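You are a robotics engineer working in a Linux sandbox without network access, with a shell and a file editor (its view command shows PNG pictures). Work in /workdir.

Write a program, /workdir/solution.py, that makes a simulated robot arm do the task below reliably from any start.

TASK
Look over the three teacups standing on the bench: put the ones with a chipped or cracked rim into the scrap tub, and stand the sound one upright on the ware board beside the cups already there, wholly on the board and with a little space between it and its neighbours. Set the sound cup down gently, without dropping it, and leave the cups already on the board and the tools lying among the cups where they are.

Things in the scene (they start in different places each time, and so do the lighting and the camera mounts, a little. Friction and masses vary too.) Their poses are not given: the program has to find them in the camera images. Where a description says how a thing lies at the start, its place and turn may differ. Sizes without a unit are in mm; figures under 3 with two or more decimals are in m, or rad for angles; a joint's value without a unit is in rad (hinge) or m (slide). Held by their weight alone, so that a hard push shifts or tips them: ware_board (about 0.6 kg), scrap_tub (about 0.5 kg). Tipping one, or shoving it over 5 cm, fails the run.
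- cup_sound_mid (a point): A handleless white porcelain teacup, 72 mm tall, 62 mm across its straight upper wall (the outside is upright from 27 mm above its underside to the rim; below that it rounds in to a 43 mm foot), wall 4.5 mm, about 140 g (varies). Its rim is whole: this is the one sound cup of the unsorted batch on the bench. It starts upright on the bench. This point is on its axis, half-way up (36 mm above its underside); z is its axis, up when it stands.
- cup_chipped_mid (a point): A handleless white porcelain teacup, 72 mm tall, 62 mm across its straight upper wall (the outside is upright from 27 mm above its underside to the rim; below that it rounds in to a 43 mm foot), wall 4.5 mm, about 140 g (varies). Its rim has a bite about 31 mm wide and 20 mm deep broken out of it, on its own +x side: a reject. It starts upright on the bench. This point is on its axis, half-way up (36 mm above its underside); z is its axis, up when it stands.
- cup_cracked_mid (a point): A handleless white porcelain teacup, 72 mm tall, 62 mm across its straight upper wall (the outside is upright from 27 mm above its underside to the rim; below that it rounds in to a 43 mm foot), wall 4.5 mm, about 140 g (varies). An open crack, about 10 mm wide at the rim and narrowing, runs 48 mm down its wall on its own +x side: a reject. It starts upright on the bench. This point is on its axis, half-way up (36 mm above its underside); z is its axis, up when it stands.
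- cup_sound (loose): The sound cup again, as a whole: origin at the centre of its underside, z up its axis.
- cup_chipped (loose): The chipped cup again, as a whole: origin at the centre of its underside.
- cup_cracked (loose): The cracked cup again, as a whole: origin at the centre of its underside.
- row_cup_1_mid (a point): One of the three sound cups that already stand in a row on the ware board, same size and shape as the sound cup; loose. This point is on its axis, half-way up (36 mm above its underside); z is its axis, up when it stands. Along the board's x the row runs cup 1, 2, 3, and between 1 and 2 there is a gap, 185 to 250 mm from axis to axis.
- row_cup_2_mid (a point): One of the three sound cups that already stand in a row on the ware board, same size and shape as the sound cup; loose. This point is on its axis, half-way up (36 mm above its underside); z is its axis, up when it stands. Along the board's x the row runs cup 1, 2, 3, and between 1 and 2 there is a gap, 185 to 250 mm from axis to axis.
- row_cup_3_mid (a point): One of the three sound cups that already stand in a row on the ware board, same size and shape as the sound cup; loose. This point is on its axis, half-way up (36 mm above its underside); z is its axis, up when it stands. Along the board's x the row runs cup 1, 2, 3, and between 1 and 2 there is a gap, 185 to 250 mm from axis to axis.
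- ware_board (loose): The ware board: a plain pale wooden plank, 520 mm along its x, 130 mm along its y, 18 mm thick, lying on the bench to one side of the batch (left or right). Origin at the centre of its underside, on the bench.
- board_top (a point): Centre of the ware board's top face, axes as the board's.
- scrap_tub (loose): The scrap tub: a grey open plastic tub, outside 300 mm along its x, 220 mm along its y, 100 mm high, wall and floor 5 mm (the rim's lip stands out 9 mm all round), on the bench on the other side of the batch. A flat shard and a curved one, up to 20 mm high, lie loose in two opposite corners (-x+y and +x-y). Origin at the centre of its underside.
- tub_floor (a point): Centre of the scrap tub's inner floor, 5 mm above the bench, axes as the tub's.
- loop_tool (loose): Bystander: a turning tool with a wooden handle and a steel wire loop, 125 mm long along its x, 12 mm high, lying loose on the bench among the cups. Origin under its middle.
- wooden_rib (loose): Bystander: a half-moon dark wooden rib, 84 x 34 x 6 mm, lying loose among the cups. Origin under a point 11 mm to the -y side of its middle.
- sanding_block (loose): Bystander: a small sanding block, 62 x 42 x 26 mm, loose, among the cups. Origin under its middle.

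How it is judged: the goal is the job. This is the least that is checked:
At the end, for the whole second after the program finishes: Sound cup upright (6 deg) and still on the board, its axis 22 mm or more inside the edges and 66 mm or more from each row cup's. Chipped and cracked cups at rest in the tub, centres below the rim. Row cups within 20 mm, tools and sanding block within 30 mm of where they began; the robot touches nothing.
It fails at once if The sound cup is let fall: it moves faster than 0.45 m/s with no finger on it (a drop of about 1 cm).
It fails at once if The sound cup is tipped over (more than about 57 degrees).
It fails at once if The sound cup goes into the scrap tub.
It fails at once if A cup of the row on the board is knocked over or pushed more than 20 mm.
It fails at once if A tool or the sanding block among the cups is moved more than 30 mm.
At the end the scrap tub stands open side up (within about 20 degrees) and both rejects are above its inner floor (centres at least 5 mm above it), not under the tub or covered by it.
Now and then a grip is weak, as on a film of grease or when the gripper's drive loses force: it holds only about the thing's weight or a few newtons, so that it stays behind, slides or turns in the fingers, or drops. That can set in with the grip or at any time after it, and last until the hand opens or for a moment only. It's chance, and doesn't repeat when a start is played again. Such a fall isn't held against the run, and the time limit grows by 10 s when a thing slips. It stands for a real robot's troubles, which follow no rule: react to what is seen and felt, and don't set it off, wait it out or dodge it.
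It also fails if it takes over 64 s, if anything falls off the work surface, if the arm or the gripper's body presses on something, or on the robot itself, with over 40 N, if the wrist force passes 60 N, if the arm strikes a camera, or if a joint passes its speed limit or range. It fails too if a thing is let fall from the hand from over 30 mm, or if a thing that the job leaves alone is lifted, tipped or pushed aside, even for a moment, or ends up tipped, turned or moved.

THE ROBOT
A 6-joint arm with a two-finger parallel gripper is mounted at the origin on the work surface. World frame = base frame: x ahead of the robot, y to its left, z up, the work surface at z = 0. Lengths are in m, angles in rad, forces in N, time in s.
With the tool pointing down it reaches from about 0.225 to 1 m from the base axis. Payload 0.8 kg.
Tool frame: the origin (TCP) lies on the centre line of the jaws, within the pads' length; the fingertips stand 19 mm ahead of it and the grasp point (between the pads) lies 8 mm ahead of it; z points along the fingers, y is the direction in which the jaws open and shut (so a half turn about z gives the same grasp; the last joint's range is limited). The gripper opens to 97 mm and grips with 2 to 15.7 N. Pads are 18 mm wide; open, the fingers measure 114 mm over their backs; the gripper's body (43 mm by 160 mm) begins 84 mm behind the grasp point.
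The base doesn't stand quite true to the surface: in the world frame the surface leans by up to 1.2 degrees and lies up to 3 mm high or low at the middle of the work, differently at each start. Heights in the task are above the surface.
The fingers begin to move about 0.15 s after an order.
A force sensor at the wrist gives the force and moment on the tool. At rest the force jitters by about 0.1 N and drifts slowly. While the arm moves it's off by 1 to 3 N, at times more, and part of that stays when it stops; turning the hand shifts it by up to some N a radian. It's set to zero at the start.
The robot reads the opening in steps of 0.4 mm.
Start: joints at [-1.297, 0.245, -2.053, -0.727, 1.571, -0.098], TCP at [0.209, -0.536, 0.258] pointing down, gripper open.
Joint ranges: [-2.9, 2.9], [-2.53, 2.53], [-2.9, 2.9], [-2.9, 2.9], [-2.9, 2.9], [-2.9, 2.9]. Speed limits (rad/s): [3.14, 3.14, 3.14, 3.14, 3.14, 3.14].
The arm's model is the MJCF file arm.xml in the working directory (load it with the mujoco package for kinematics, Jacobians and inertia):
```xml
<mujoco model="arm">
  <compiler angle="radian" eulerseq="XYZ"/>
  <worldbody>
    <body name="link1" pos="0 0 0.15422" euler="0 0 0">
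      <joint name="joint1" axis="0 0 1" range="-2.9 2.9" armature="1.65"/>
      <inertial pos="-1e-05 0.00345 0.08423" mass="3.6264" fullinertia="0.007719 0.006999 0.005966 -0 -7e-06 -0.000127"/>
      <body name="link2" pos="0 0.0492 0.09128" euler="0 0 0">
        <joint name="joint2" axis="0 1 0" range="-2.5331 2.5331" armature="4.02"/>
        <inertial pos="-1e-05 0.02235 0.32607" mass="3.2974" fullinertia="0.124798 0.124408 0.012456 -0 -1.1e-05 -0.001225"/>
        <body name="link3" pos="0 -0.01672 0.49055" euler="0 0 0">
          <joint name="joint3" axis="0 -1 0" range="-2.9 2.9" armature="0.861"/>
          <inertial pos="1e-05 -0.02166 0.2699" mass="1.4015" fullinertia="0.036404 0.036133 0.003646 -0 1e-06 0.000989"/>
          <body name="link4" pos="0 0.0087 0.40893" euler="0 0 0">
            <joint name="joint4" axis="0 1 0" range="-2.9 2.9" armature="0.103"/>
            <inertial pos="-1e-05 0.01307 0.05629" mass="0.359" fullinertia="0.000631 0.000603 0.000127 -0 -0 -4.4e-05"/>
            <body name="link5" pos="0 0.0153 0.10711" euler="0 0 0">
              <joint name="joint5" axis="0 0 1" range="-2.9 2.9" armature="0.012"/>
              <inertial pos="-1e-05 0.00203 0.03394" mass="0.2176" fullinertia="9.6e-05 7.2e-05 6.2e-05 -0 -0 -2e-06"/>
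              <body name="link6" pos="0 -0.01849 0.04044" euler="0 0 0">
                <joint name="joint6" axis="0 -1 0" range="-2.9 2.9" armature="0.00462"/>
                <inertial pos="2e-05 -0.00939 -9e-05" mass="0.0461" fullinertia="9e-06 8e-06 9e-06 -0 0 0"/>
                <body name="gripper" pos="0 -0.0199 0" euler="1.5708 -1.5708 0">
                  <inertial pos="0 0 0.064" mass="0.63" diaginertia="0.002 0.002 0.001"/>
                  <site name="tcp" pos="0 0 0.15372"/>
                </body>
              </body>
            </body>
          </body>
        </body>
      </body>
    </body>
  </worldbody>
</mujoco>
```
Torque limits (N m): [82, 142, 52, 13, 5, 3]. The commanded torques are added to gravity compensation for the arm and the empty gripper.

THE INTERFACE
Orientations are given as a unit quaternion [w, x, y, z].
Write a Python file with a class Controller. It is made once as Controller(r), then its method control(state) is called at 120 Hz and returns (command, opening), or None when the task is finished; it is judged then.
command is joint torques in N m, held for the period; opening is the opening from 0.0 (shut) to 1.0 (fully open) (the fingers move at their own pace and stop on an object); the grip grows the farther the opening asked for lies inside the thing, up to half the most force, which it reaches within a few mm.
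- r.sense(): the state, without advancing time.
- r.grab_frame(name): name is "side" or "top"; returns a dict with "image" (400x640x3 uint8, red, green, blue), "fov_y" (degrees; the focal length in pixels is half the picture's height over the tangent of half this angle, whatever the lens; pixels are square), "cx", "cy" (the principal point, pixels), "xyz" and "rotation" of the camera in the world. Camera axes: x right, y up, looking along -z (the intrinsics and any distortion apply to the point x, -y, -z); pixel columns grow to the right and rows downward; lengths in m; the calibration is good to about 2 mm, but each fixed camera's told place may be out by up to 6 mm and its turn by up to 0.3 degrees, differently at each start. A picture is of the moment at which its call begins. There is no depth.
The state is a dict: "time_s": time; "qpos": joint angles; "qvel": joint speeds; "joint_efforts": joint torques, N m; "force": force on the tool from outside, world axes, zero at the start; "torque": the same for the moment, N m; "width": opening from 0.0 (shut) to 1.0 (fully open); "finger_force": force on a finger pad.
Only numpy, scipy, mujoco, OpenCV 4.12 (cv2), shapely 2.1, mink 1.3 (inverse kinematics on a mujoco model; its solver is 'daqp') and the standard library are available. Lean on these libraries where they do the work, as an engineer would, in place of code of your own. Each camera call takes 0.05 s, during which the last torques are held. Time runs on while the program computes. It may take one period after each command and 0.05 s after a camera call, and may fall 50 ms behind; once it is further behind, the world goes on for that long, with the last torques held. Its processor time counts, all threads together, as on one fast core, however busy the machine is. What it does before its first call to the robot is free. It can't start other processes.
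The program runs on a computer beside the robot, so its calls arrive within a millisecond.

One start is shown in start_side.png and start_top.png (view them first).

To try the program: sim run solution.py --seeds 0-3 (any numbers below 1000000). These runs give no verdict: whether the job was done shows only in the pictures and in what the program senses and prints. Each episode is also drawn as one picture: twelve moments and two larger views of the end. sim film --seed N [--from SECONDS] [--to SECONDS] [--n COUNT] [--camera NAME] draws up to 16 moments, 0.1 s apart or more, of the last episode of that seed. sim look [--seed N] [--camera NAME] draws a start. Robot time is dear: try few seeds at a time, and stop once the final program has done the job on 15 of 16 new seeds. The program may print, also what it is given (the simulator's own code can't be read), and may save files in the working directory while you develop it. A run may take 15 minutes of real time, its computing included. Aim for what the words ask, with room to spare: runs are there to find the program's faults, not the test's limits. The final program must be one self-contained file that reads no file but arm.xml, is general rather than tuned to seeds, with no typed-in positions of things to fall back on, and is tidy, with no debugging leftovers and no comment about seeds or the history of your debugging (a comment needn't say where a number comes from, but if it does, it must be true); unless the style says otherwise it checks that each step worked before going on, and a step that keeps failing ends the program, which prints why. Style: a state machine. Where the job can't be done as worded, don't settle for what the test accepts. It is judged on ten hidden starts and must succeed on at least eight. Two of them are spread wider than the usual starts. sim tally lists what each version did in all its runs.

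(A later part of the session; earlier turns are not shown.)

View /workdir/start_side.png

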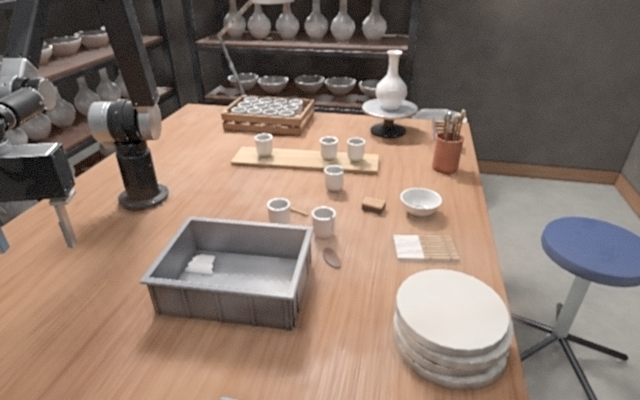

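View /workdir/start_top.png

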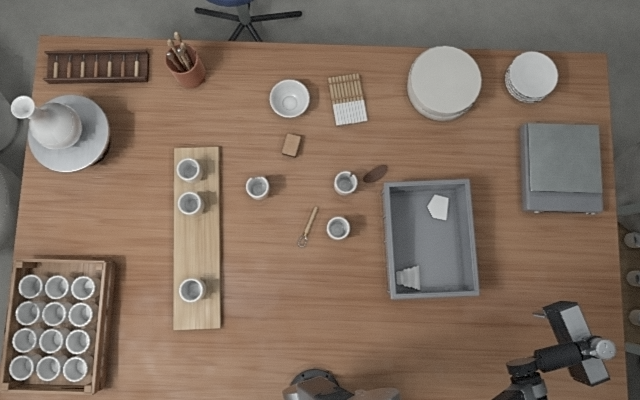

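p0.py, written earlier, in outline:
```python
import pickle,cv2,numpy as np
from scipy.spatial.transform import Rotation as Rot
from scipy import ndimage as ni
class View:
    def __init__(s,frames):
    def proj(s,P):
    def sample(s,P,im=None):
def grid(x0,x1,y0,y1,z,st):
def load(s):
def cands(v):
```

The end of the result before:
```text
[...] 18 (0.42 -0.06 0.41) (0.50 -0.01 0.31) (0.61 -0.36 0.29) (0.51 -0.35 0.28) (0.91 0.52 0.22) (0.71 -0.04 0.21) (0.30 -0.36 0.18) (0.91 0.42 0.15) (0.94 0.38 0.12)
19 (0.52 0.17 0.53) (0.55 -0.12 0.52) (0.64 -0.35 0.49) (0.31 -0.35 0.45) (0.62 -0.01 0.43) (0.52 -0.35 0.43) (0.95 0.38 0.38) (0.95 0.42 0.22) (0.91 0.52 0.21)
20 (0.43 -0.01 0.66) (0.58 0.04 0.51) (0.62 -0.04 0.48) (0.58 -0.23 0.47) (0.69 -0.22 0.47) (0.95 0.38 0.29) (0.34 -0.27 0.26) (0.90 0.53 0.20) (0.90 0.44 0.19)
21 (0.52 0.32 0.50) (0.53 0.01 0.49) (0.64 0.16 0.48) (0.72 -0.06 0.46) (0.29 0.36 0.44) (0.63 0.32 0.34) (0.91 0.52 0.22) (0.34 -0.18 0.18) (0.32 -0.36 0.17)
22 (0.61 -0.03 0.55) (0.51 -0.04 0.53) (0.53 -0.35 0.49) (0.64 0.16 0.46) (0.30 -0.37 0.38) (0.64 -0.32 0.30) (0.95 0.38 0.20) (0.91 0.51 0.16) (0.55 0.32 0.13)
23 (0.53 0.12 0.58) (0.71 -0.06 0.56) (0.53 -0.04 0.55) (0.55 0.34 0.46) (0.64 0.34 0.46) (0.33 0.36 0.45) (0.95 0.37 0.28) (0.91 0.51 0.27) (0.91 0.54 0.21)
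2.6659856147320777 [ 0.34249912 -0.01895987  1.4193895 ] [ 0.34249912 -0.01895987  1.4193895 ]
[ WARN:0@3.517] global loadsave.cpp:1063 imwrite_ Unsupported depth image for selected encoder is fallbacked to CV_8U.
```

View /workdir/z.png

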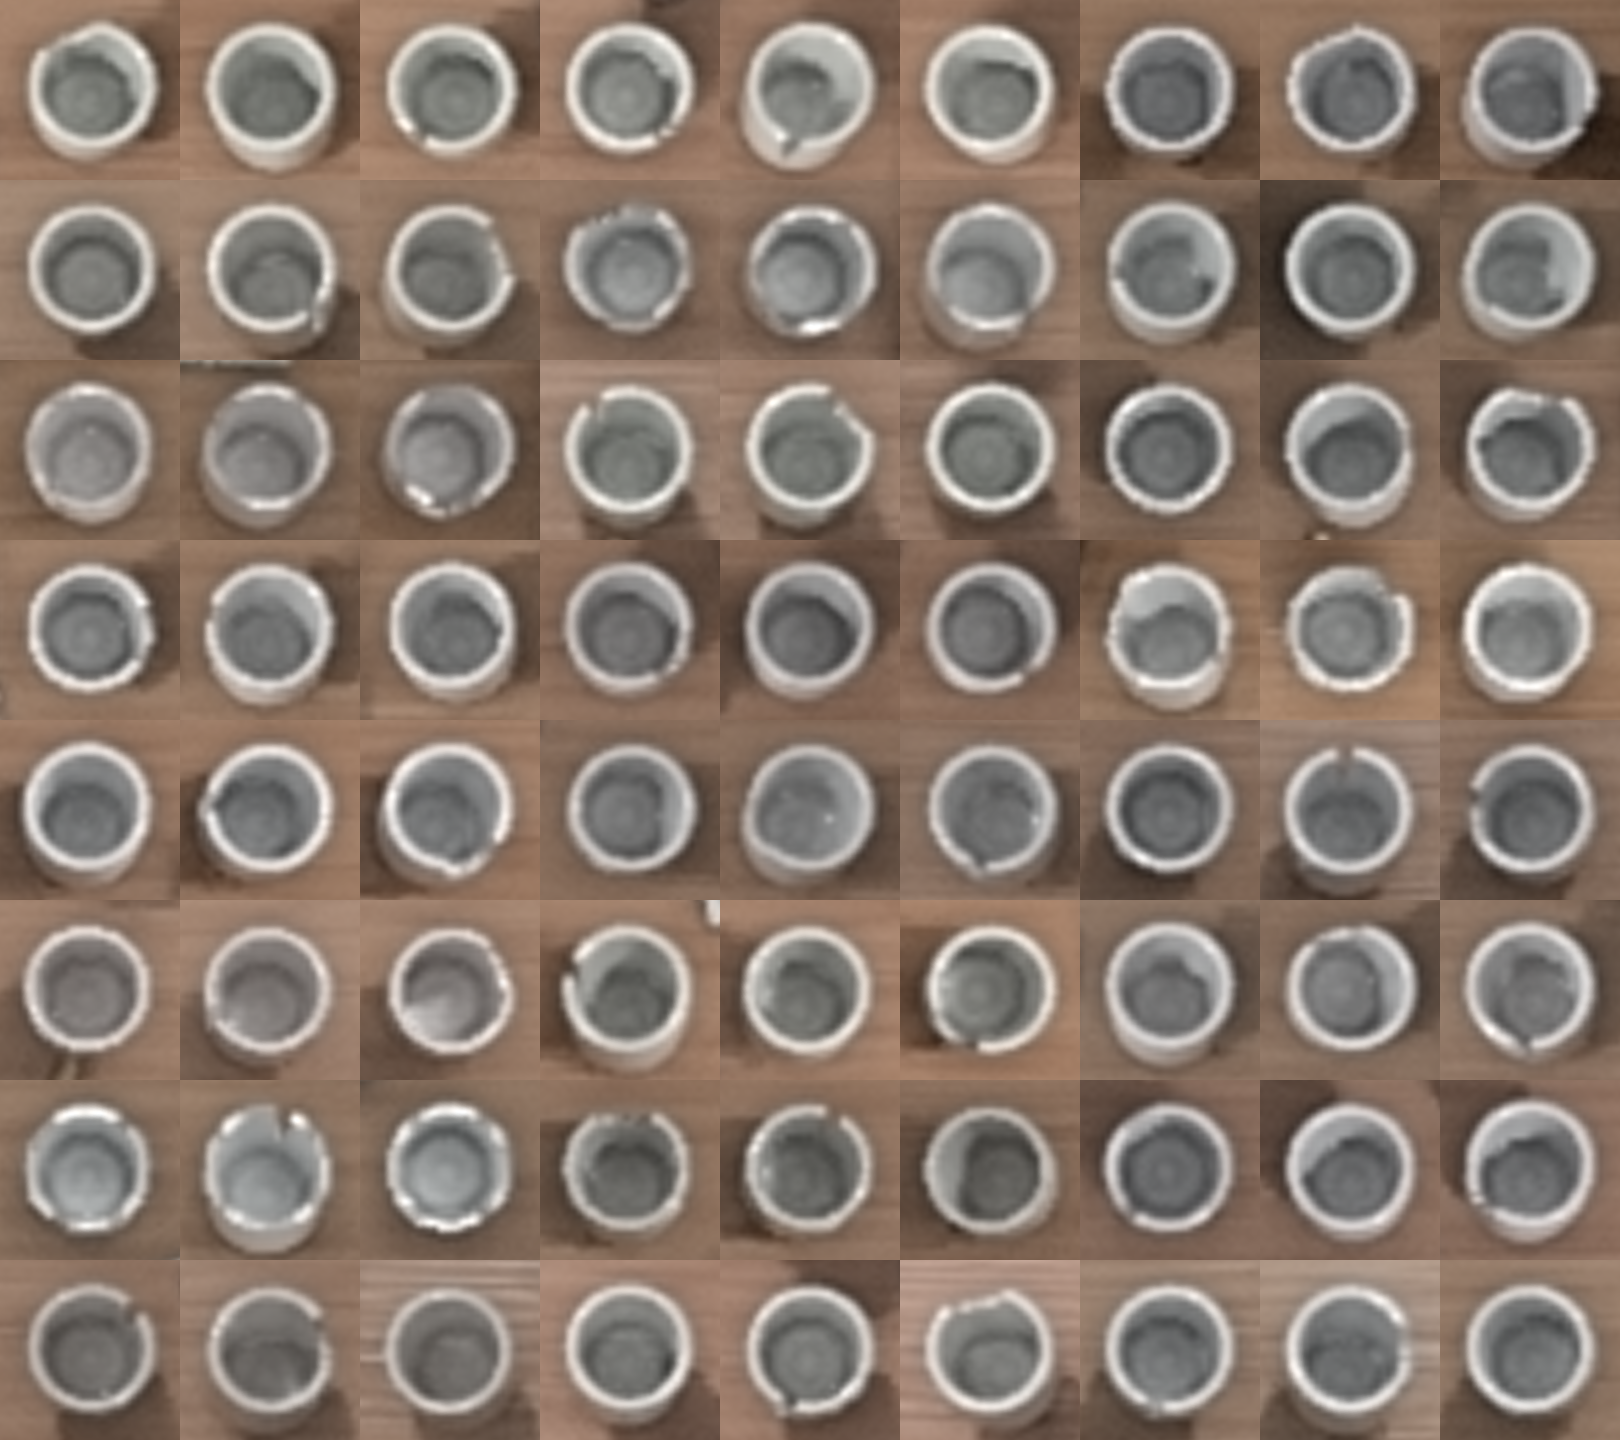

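```bash
cd /workdir; cat > p1.py <<'E'
from p0 import *
rows=[]
for s in range(24):
    t,sd=load(s); c=[p for p,q in cands(t) if p[0]<.85 and abs(p[1])<.21][:3]; c.sort(key=lambda p:abs(p[1]))
    r=[]
    for p in c:
        P=np.array([*p,.055]); d=np.linalg.norm(P-sd.p)
        a=np.linspace(-.05,.05,180)
        G=P+a[None,:,None]*sd.R[:,0]+a[:,None,None]*sd.R[:,1]
        r.append(sd.sample(G))
    rows.append(np.hstack(r))
im=np.vstack([np.hstack(rows[i:i+3]) for i in range(0,24,3)])
cv2.imwrite('z.png',np.clip(im[:,:,::-1],0,255).astype(np.uint8))
E
python p1.py
```

View /workdir/z.png

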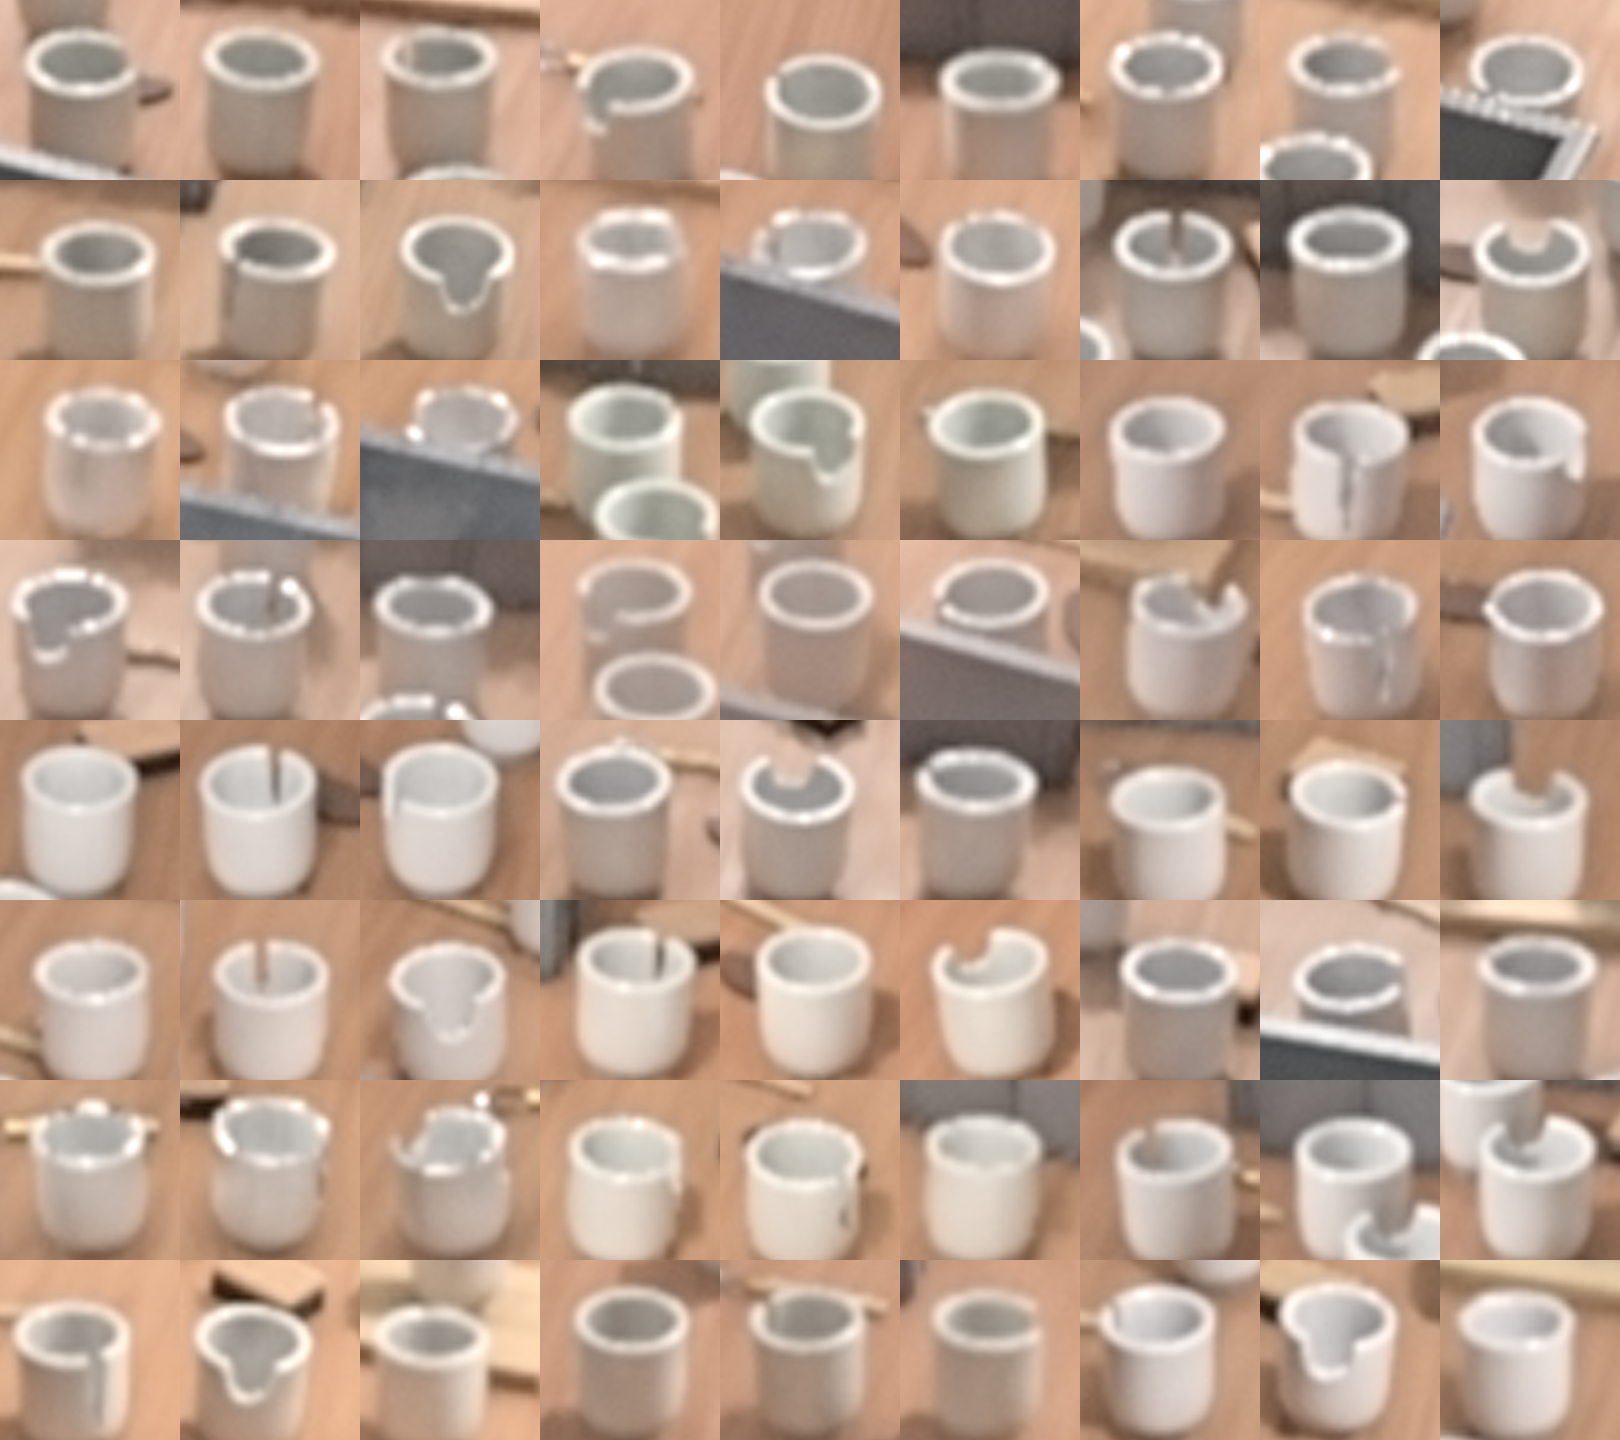

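```bash
cd /workdir; cat > p2.py <<'E'
from p0 import *
A=np.arange(72)*2*np.pi/72
U=np.stack([np.cos(A),np.sin(A),0*A],-1)
def polar(v,c,rs,z=0,im=None):
    return v.sample(c+np.asarray(rs)[:,None,None]*U+[0,0,z],im)
from scipy.optimize import minimize
def fit_top(v,c):
    g=np.log(v.im.min(2)+10)
    def cost(d):
        p=polar(v,c+[d[0]*1e-3,d[1]*1e-3,0],[.0285,.023,.034],im=g)
        return -np.mean(p[0]-.5*p[1]-.5*p[2])
    r=minimize(cost,[0,0],method='Nelder-Mead',options=dict(initial_simplex=[[0,0],[1.5,0],[0,1.5]],xatol=.05,fatol=1e-3))
    return c+[r.x[0]*1e-3,r.x[1]*1e-3,0]
def fit_side(v,c):
    g=np.log(v.im.min(2)+10)
    a=np.arange(-.02,.0201,.0007)
    D=a[:,None,None]*v.R[:,0]+a[None,:,None]*v.R[:,1]; D=D.reshape(-1,3)
    def ring(r,z=0): return v.sample(c+D[:,None]+r*U[::2]+[0,0,z],g)
    m=ring(.0285)
    sc=(m-.5*ring(.019)-.5*ring(.038)).mean(1)
    return c+D[sc.argmax()],sc.max()
def batch(t):
    c=[p for p,q in cands(t) if p[0]<.85 and abs(p[1])<.21][:3]; c.sort(key=lambda p:abs(p[1]))
    return [fit_top(t,np.array([*p,.072])) for p in c]
if __name__=='__main__':
  rows=[];out={}
  for s in range(24):
    t,sd=load(s); r=[]; out[s]=[]
    for c in batch(t):
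        c2,q=fit_side(sd,c); out[s].append((c,c2))
        print(s,((c2-c)@sd.R*1e3).round(1)[:2],round(q,2),end=' | ')
        a=polar(t,c,np.arange(.040,.018,-.001))
        b=sd.sample(c2+.0285*U+np.arange(.008,-.022,-.0015)[:,None,None]*[0,0,1])
        im=np.vstack([a,b]); im=cv2.resize(im,None,fx=3.5,fy=2.5,interpolation=cv2.INTER_CUBIC)
        r.append(cv2.copyMakeBorder(im,0,8,0,8,0))
    print()
    rows.append(np.hstack(r))
  pickle.dump(out,open('cups.pkl','wb'))
  im=np.vstack([np.hstack(rows[i:i+2]) for i in range(0,24,2)])
  cv2.imwrite('z.png',np.clip(im[:,:,::-1],0,255).astype(np.uint8))
E
python p2.py
```

View /workdir/z.png

```text
0 [-5.3 -1.8] 0.37 | 0 [-6.7 -3.2] 0.33 | 0 [-6.7 -4.6] 0.3 | 
1 [3.1 8.7] 0.3 | 1 [ 5.2 13.6] 0.4 | 1 [4.5 9.4] 0.48 | 
2 [-1.8  1. ] 0.4 | 2 [-2.5 -0.4] 0.29 | 2 [-1.8  1. ] 0.35 | 
3 [4.5 4.5] 0.39 | 3 [2.4 2.4] 0.38 | 3 [3.1 2.4] 0.36 | 
4 [ 0.3 -1.8] 0.21 | 4 [ 1.  -1.8] 0.25 | 4 [2.4 0.3] 0.32 | 
5 [-0.4 -0.4] 0.54 | 5 [-1.8 -2.5] 0.57 | 5 [0.3 3.1] 0.37 | 
6 [ 5.2 -2.5] 0.26 | 6 [ 4.5 -2.5] 0.32 | 6 [ 5.9 -3.9] 0.2 | 
7 [-2.5 -3.9] 0.37 | 7 [-2.5 -1.8] 0.31 | 7 [-1.1 -1.1] 0.37 | 
8 [-2.5  3.1] 0.32 | 8 [-2.5  4.5] 0.3 | 8 [-1.8  3.8] 0.31 | 
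9 [-10.9  -1.8] 0.29 | 9 [-10.9   0.3] 0.36 | 9 [-11.6   1. ] 0.46 | 
10 [ 1.  -8.1] 0.23 | 10 [ 1. -6.] 0.34 | 10 [ 1.  -8.1] 0.32 | 
11 [ 8.  -0.4] 0.27 | 11 [5.9 1.7] 0.26 | 11 [6.6 0.3] 0.42 | 
12 [-8.1 -2.5] 0.3 | 12 [-7.4 -1.1] 0.3 | 12 [-7.4 -3.2] 0.31 | 
13 [-8.8 -2.5] 0.36 | 13 [-8.1  0.3] 0.32 | 13 [-8.8 -2.5] 0.5 | 
14 [-1.1  8. ] 0.27 | 14 [-1.1  5.9] 0.31 | 14 [-1.1  7.3] 0.29 | 
15 [1.  5.2] 0.24 | 15 [1.  5.9] 0.25 | 15 [1.  6.6] 0.27 | 
16 [ 1.  -1.8] 0.39 | 16 [ 1.7 -1.8] 0.29 | 16 [ 1.7 -1.1] 0.25 | 
17 [2.4 3.1] 0.4 | 17 [1.  5.9] 0.31 | 17 [1.7 1. ] 0.35 | 
18 [-1.1 -3.9] 0.24 | 18 [-1.8 -8.1] 0.36 | 18 [-1.8 -2.5] 0.19 | 
19 [-4.6  3.8] 0.22 | 19 [-5.3  5.9] 0.27 | 19 [-4.6  1.7] 0.25 | 
20 [2.4 3.8] 0.3 | 20 [1.  3.1] 0.35 | 20 [1. 1.] 0.29 | 
21 [-8.8  4.5] 0.29 | 21 [-9.5  7.3] 0.41 | 21 [-10.2   8. ] 0.27 | 
22 [ 0.3 -2.5] 0.38 | 22 [-0.4 -3.2] 0.32 | 22 [-0.4 -1.8] 0.22 | 
23 [-6.  -3.2] 0.3 | 23 [-7.4 -4.6] 0.34 | 23 [-7.4 -1.1] 0.24 |
```

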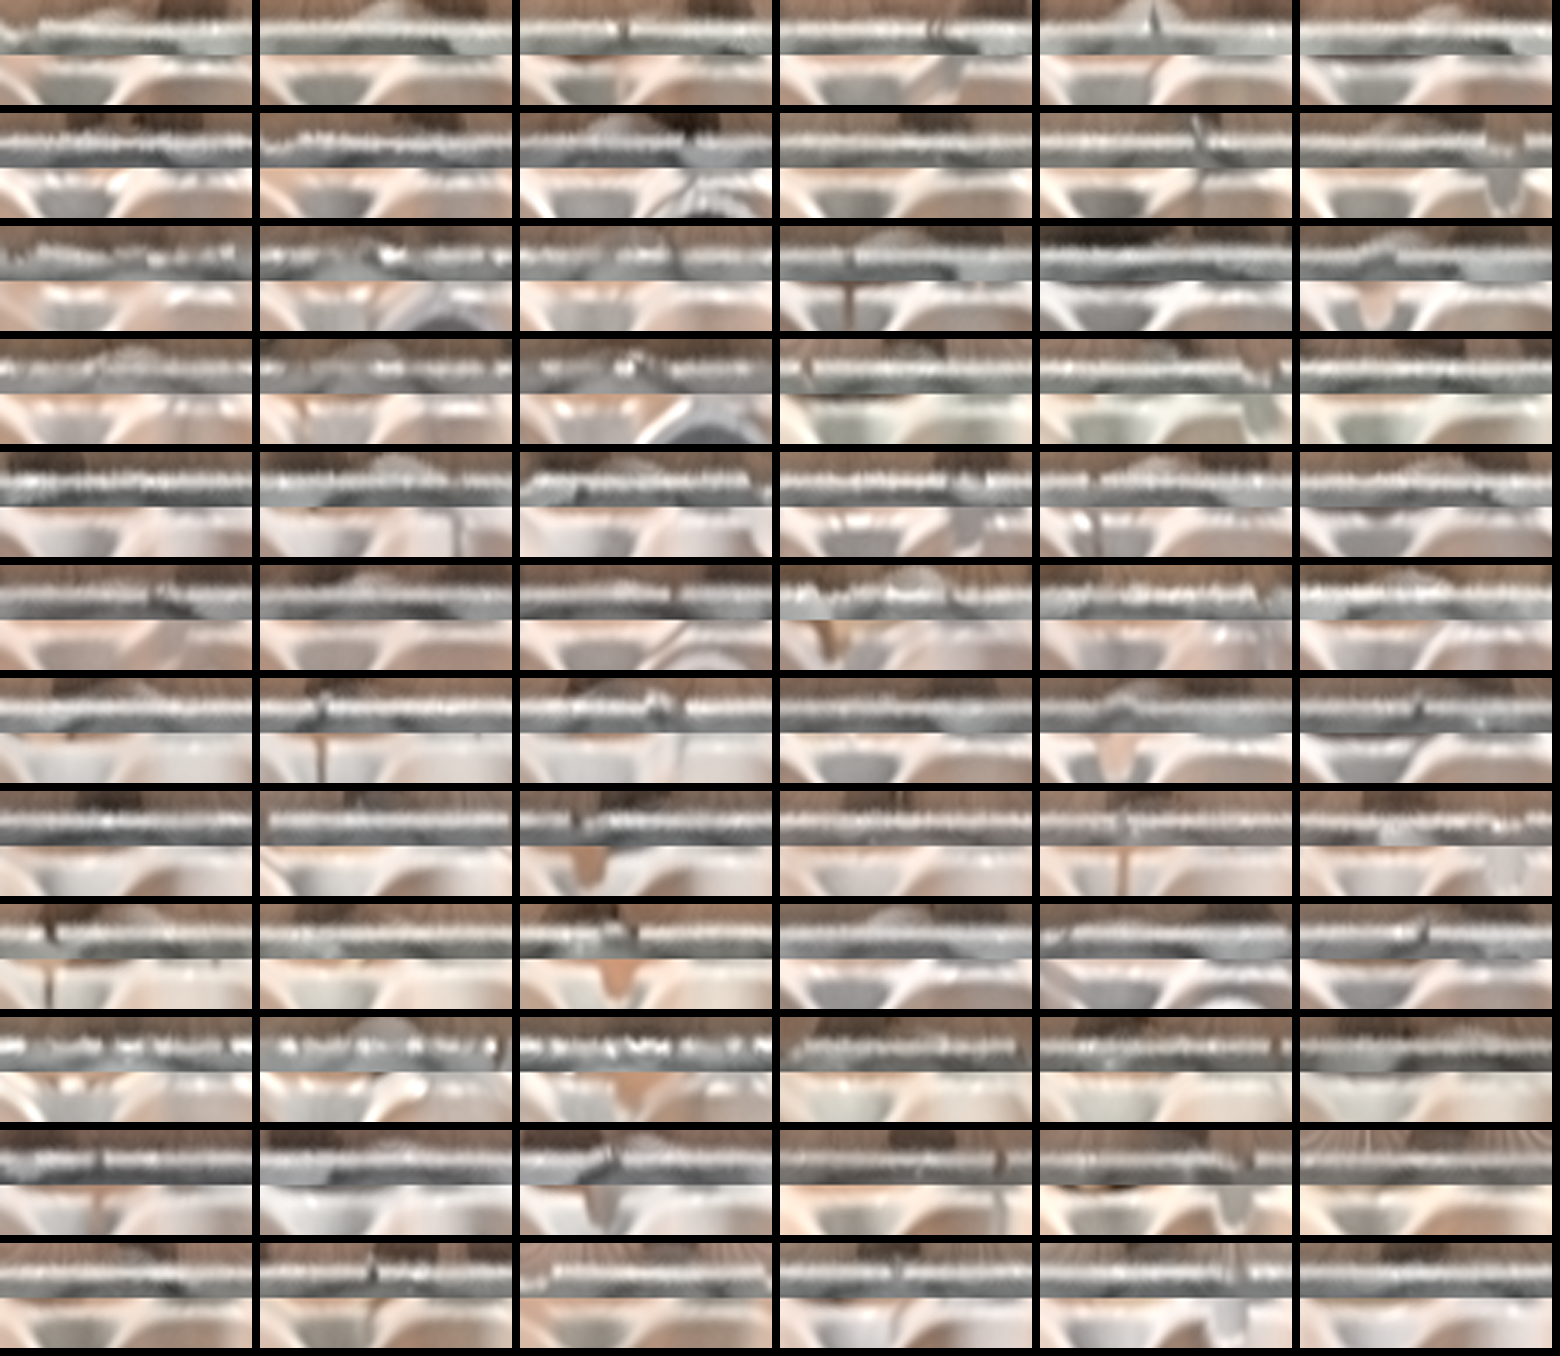

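```bash
cd /workdir; cat > p3.py <<'E'
from p2 import *
truth=[1,2,0,0,1,1,0,2,0,2,1,2,0,0,0,0,1,0,0,2,1,2,0,2]
cups=pickle.load(open('cups.pkl','rb'))
def dip(p,w=17):
    base=np.minimum(ni.grey_closing(p,w,mode='wrap'),np.median(p))
    return np.maximum(base-p,0)
def feats(t,sd,c,c2):
    rgb=polar(t,c,[.027,.0285,.030,.0315])
    L=np.log(rgb[...,2]+10)
    d=[dip(l) for l in L]
    ch=np.log((rgb[...,0]+10)/(rgb[...,2]+10))[:3].mean(0)
    tc=ch-np.median(ch)
    away=np.arctan2(*(c2-sd.p)[1::-1]); rel=np.abs((A-away+np.pi)%(2*np.pi)-np.pi)
    w=sd.sample(c2+.027*U+np.array([-.004,-.007,-.010,-.013])[:,None,None]*[0,0,1])
    far=rel<np.radians(55)
    ch=np.log((w[...,0]+10)/(w[...,2]+10)).mean(0)
    sc=(ch-np.percentile(ch[far],20))*far
    l=np.log(w[...,2]+10).mean(0)
    sl=(ni.grey_closing(l,5,mode='wrap')-l)*(rel<np.radians(65))
    sn=(ni.grey_closing(l,5,mode='wrap')-l)*(rel>np.radians(115))
    r=np.log(polar(sd,c2,[.0285])[0,:,2]+10)
    return np.array(d+[tc,sc,sl,sn,dip(r)])
if __name__=='__main__':
  import matplotlib
E
cat > p4.py <<'E'
from p3 import *
np.set_printoptions(linewidth=200,suppress=True)
F=[]
for s in range(24):
    t,sd=load(s); F.append([feats(t,sd,*c) for c in cups[s]])
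    o=[truth[s]]+[i for i in range(3) if i!=truth[s]]
    print('%2d'%s,*['%s'%' '.join('%3d'%x for x in F[-1][i].max(1)*100)+'  |' for i in o])
E
python p4.py
```

```text
 0   5   4   6  12   2   1   0   0   9  |  13  30  47  39   9   8   2   2  18  |  49  54  44  24   7   8   4   2  13  |
 1   9   8   5   8   1   0   2   2  14  |  40  42  39  33   5   1   3   2  38  |  33  44  41  22   1   2   6   2  25  |
 2  14   7  11  24   2   2   5   0  25  |  11  34  50  34   8   8   5   2  22  |  12  34  60  86   3   0   2   7  33  |
 3   8   5   7  14   0   0   3   1  10  |  44  49  38  24   0   1   2  10  30  |  31  50  56  44  10   0   3   6  43  |
 4  41  41  33  23   3   6   5   3  23  |  26  41  41  44   6   4   2   2  15  |  47  49  46  36   3   1   2   2  20  |
 5  12   8  13  24   2   0   4   2  12  |  35  30  19  16   3  13  25   3  75  |  46  37  13  11   1  11   3   2  32  |
 6  19  19  18  18   2   1   1   5  18  |  19  29  31  30   6   9   7   3  43  |  34  43  34  21   3   2   1   4  30  |
 7   5   5   8  11   1   2   1   1   9  |  42  54  53  34  10   2   1   4  15  |  53  62  56  41  12   3   2   3  38  |
 8  15   9  18  34   1   2   1   2   9  |  21  26  33  31   5   3   3  17  29  |  41  66  68  44  13   2   1   9  10  |
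 9   8   7  14  22   2   0   1   1  30  |  28  33  44  53   2   1   3   3  44  |  24  39  49  46   7   6  18   2  41  |
10   5   4  11  25   2   1   1   0   6  |  45  41  34  22   3   1   1   1  26  |  40  47  51  44   7   1   3   2  27  |
11  11  11  15  25   2   1   2   4  17  |  39  37  59  75   5  24  23   1  70  |  44  57  56  31  12   2   3   2  23  |
12   7   3   7  10   1   1   2   0   3  |  48  40  26  15   1  10  39   1  51  |  50  51  50  47   5   1   2   8  15  |
13   7   6   7  12   1   2   4   2   7  |  36  27  12  20   2  15   5   1  25  |  54  53  35   7   0   1   5   1  25  |
14   8   6  11  21   0   3   6   3   5  |  53  65  60  39  13   2   4   3  17  |  60  80  75  53  10  28   4   4  57  |
15   8   6   7  22   1   2   4   1   6  |  15  23  21  13   1  16  25   1  39  |  19  27  33  26   6   2   5   5  14  |
16   6   7  12  19   1   2   5   1   3  |  71  95 110  97  13  10  42   1  34  |  66  91  90  57  11  31   5   2  54  |
17   6   6   6  10   1   1   3   1  15  |  34  35  40  41   3   1   2   2  34  |  64  64  45  23   1   3   3   1  10  |
18  30  40  47  45   3   1   2   1  36  |  61  69  63  45  16   0   3   5  16  |  33  43  40  36   2  26   8   5  33  |
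19  13   4   5  26   2   2   4   1   8  |  57  59  46  26  16   3   7   4   9  |  53  66  64  43  16   1   5   4  14  |
20   6   7   8  18   1   1   2   1  10  |  47  49  42  26   2  15   2   1  38  |  54  56  42  26   1   9   4   1  56  |
21   5   4   5   9   0   3   2   0   9  |  54  63  59  39  13   3   3   5  30  |  57  62  50  32  11   1   3   5  35  |
22   5   5   8   8   1   1   3   1   7  |  76  77  55  23   2   2  10   1  27  |  27  43  39  21  12   6   2   1  23  |
23   4   5   4  11   0   2   4   3   5  |  19  25  28  25   0   2  11   4  22  |  32  41  39  25   4   1   7  10  24  |
```

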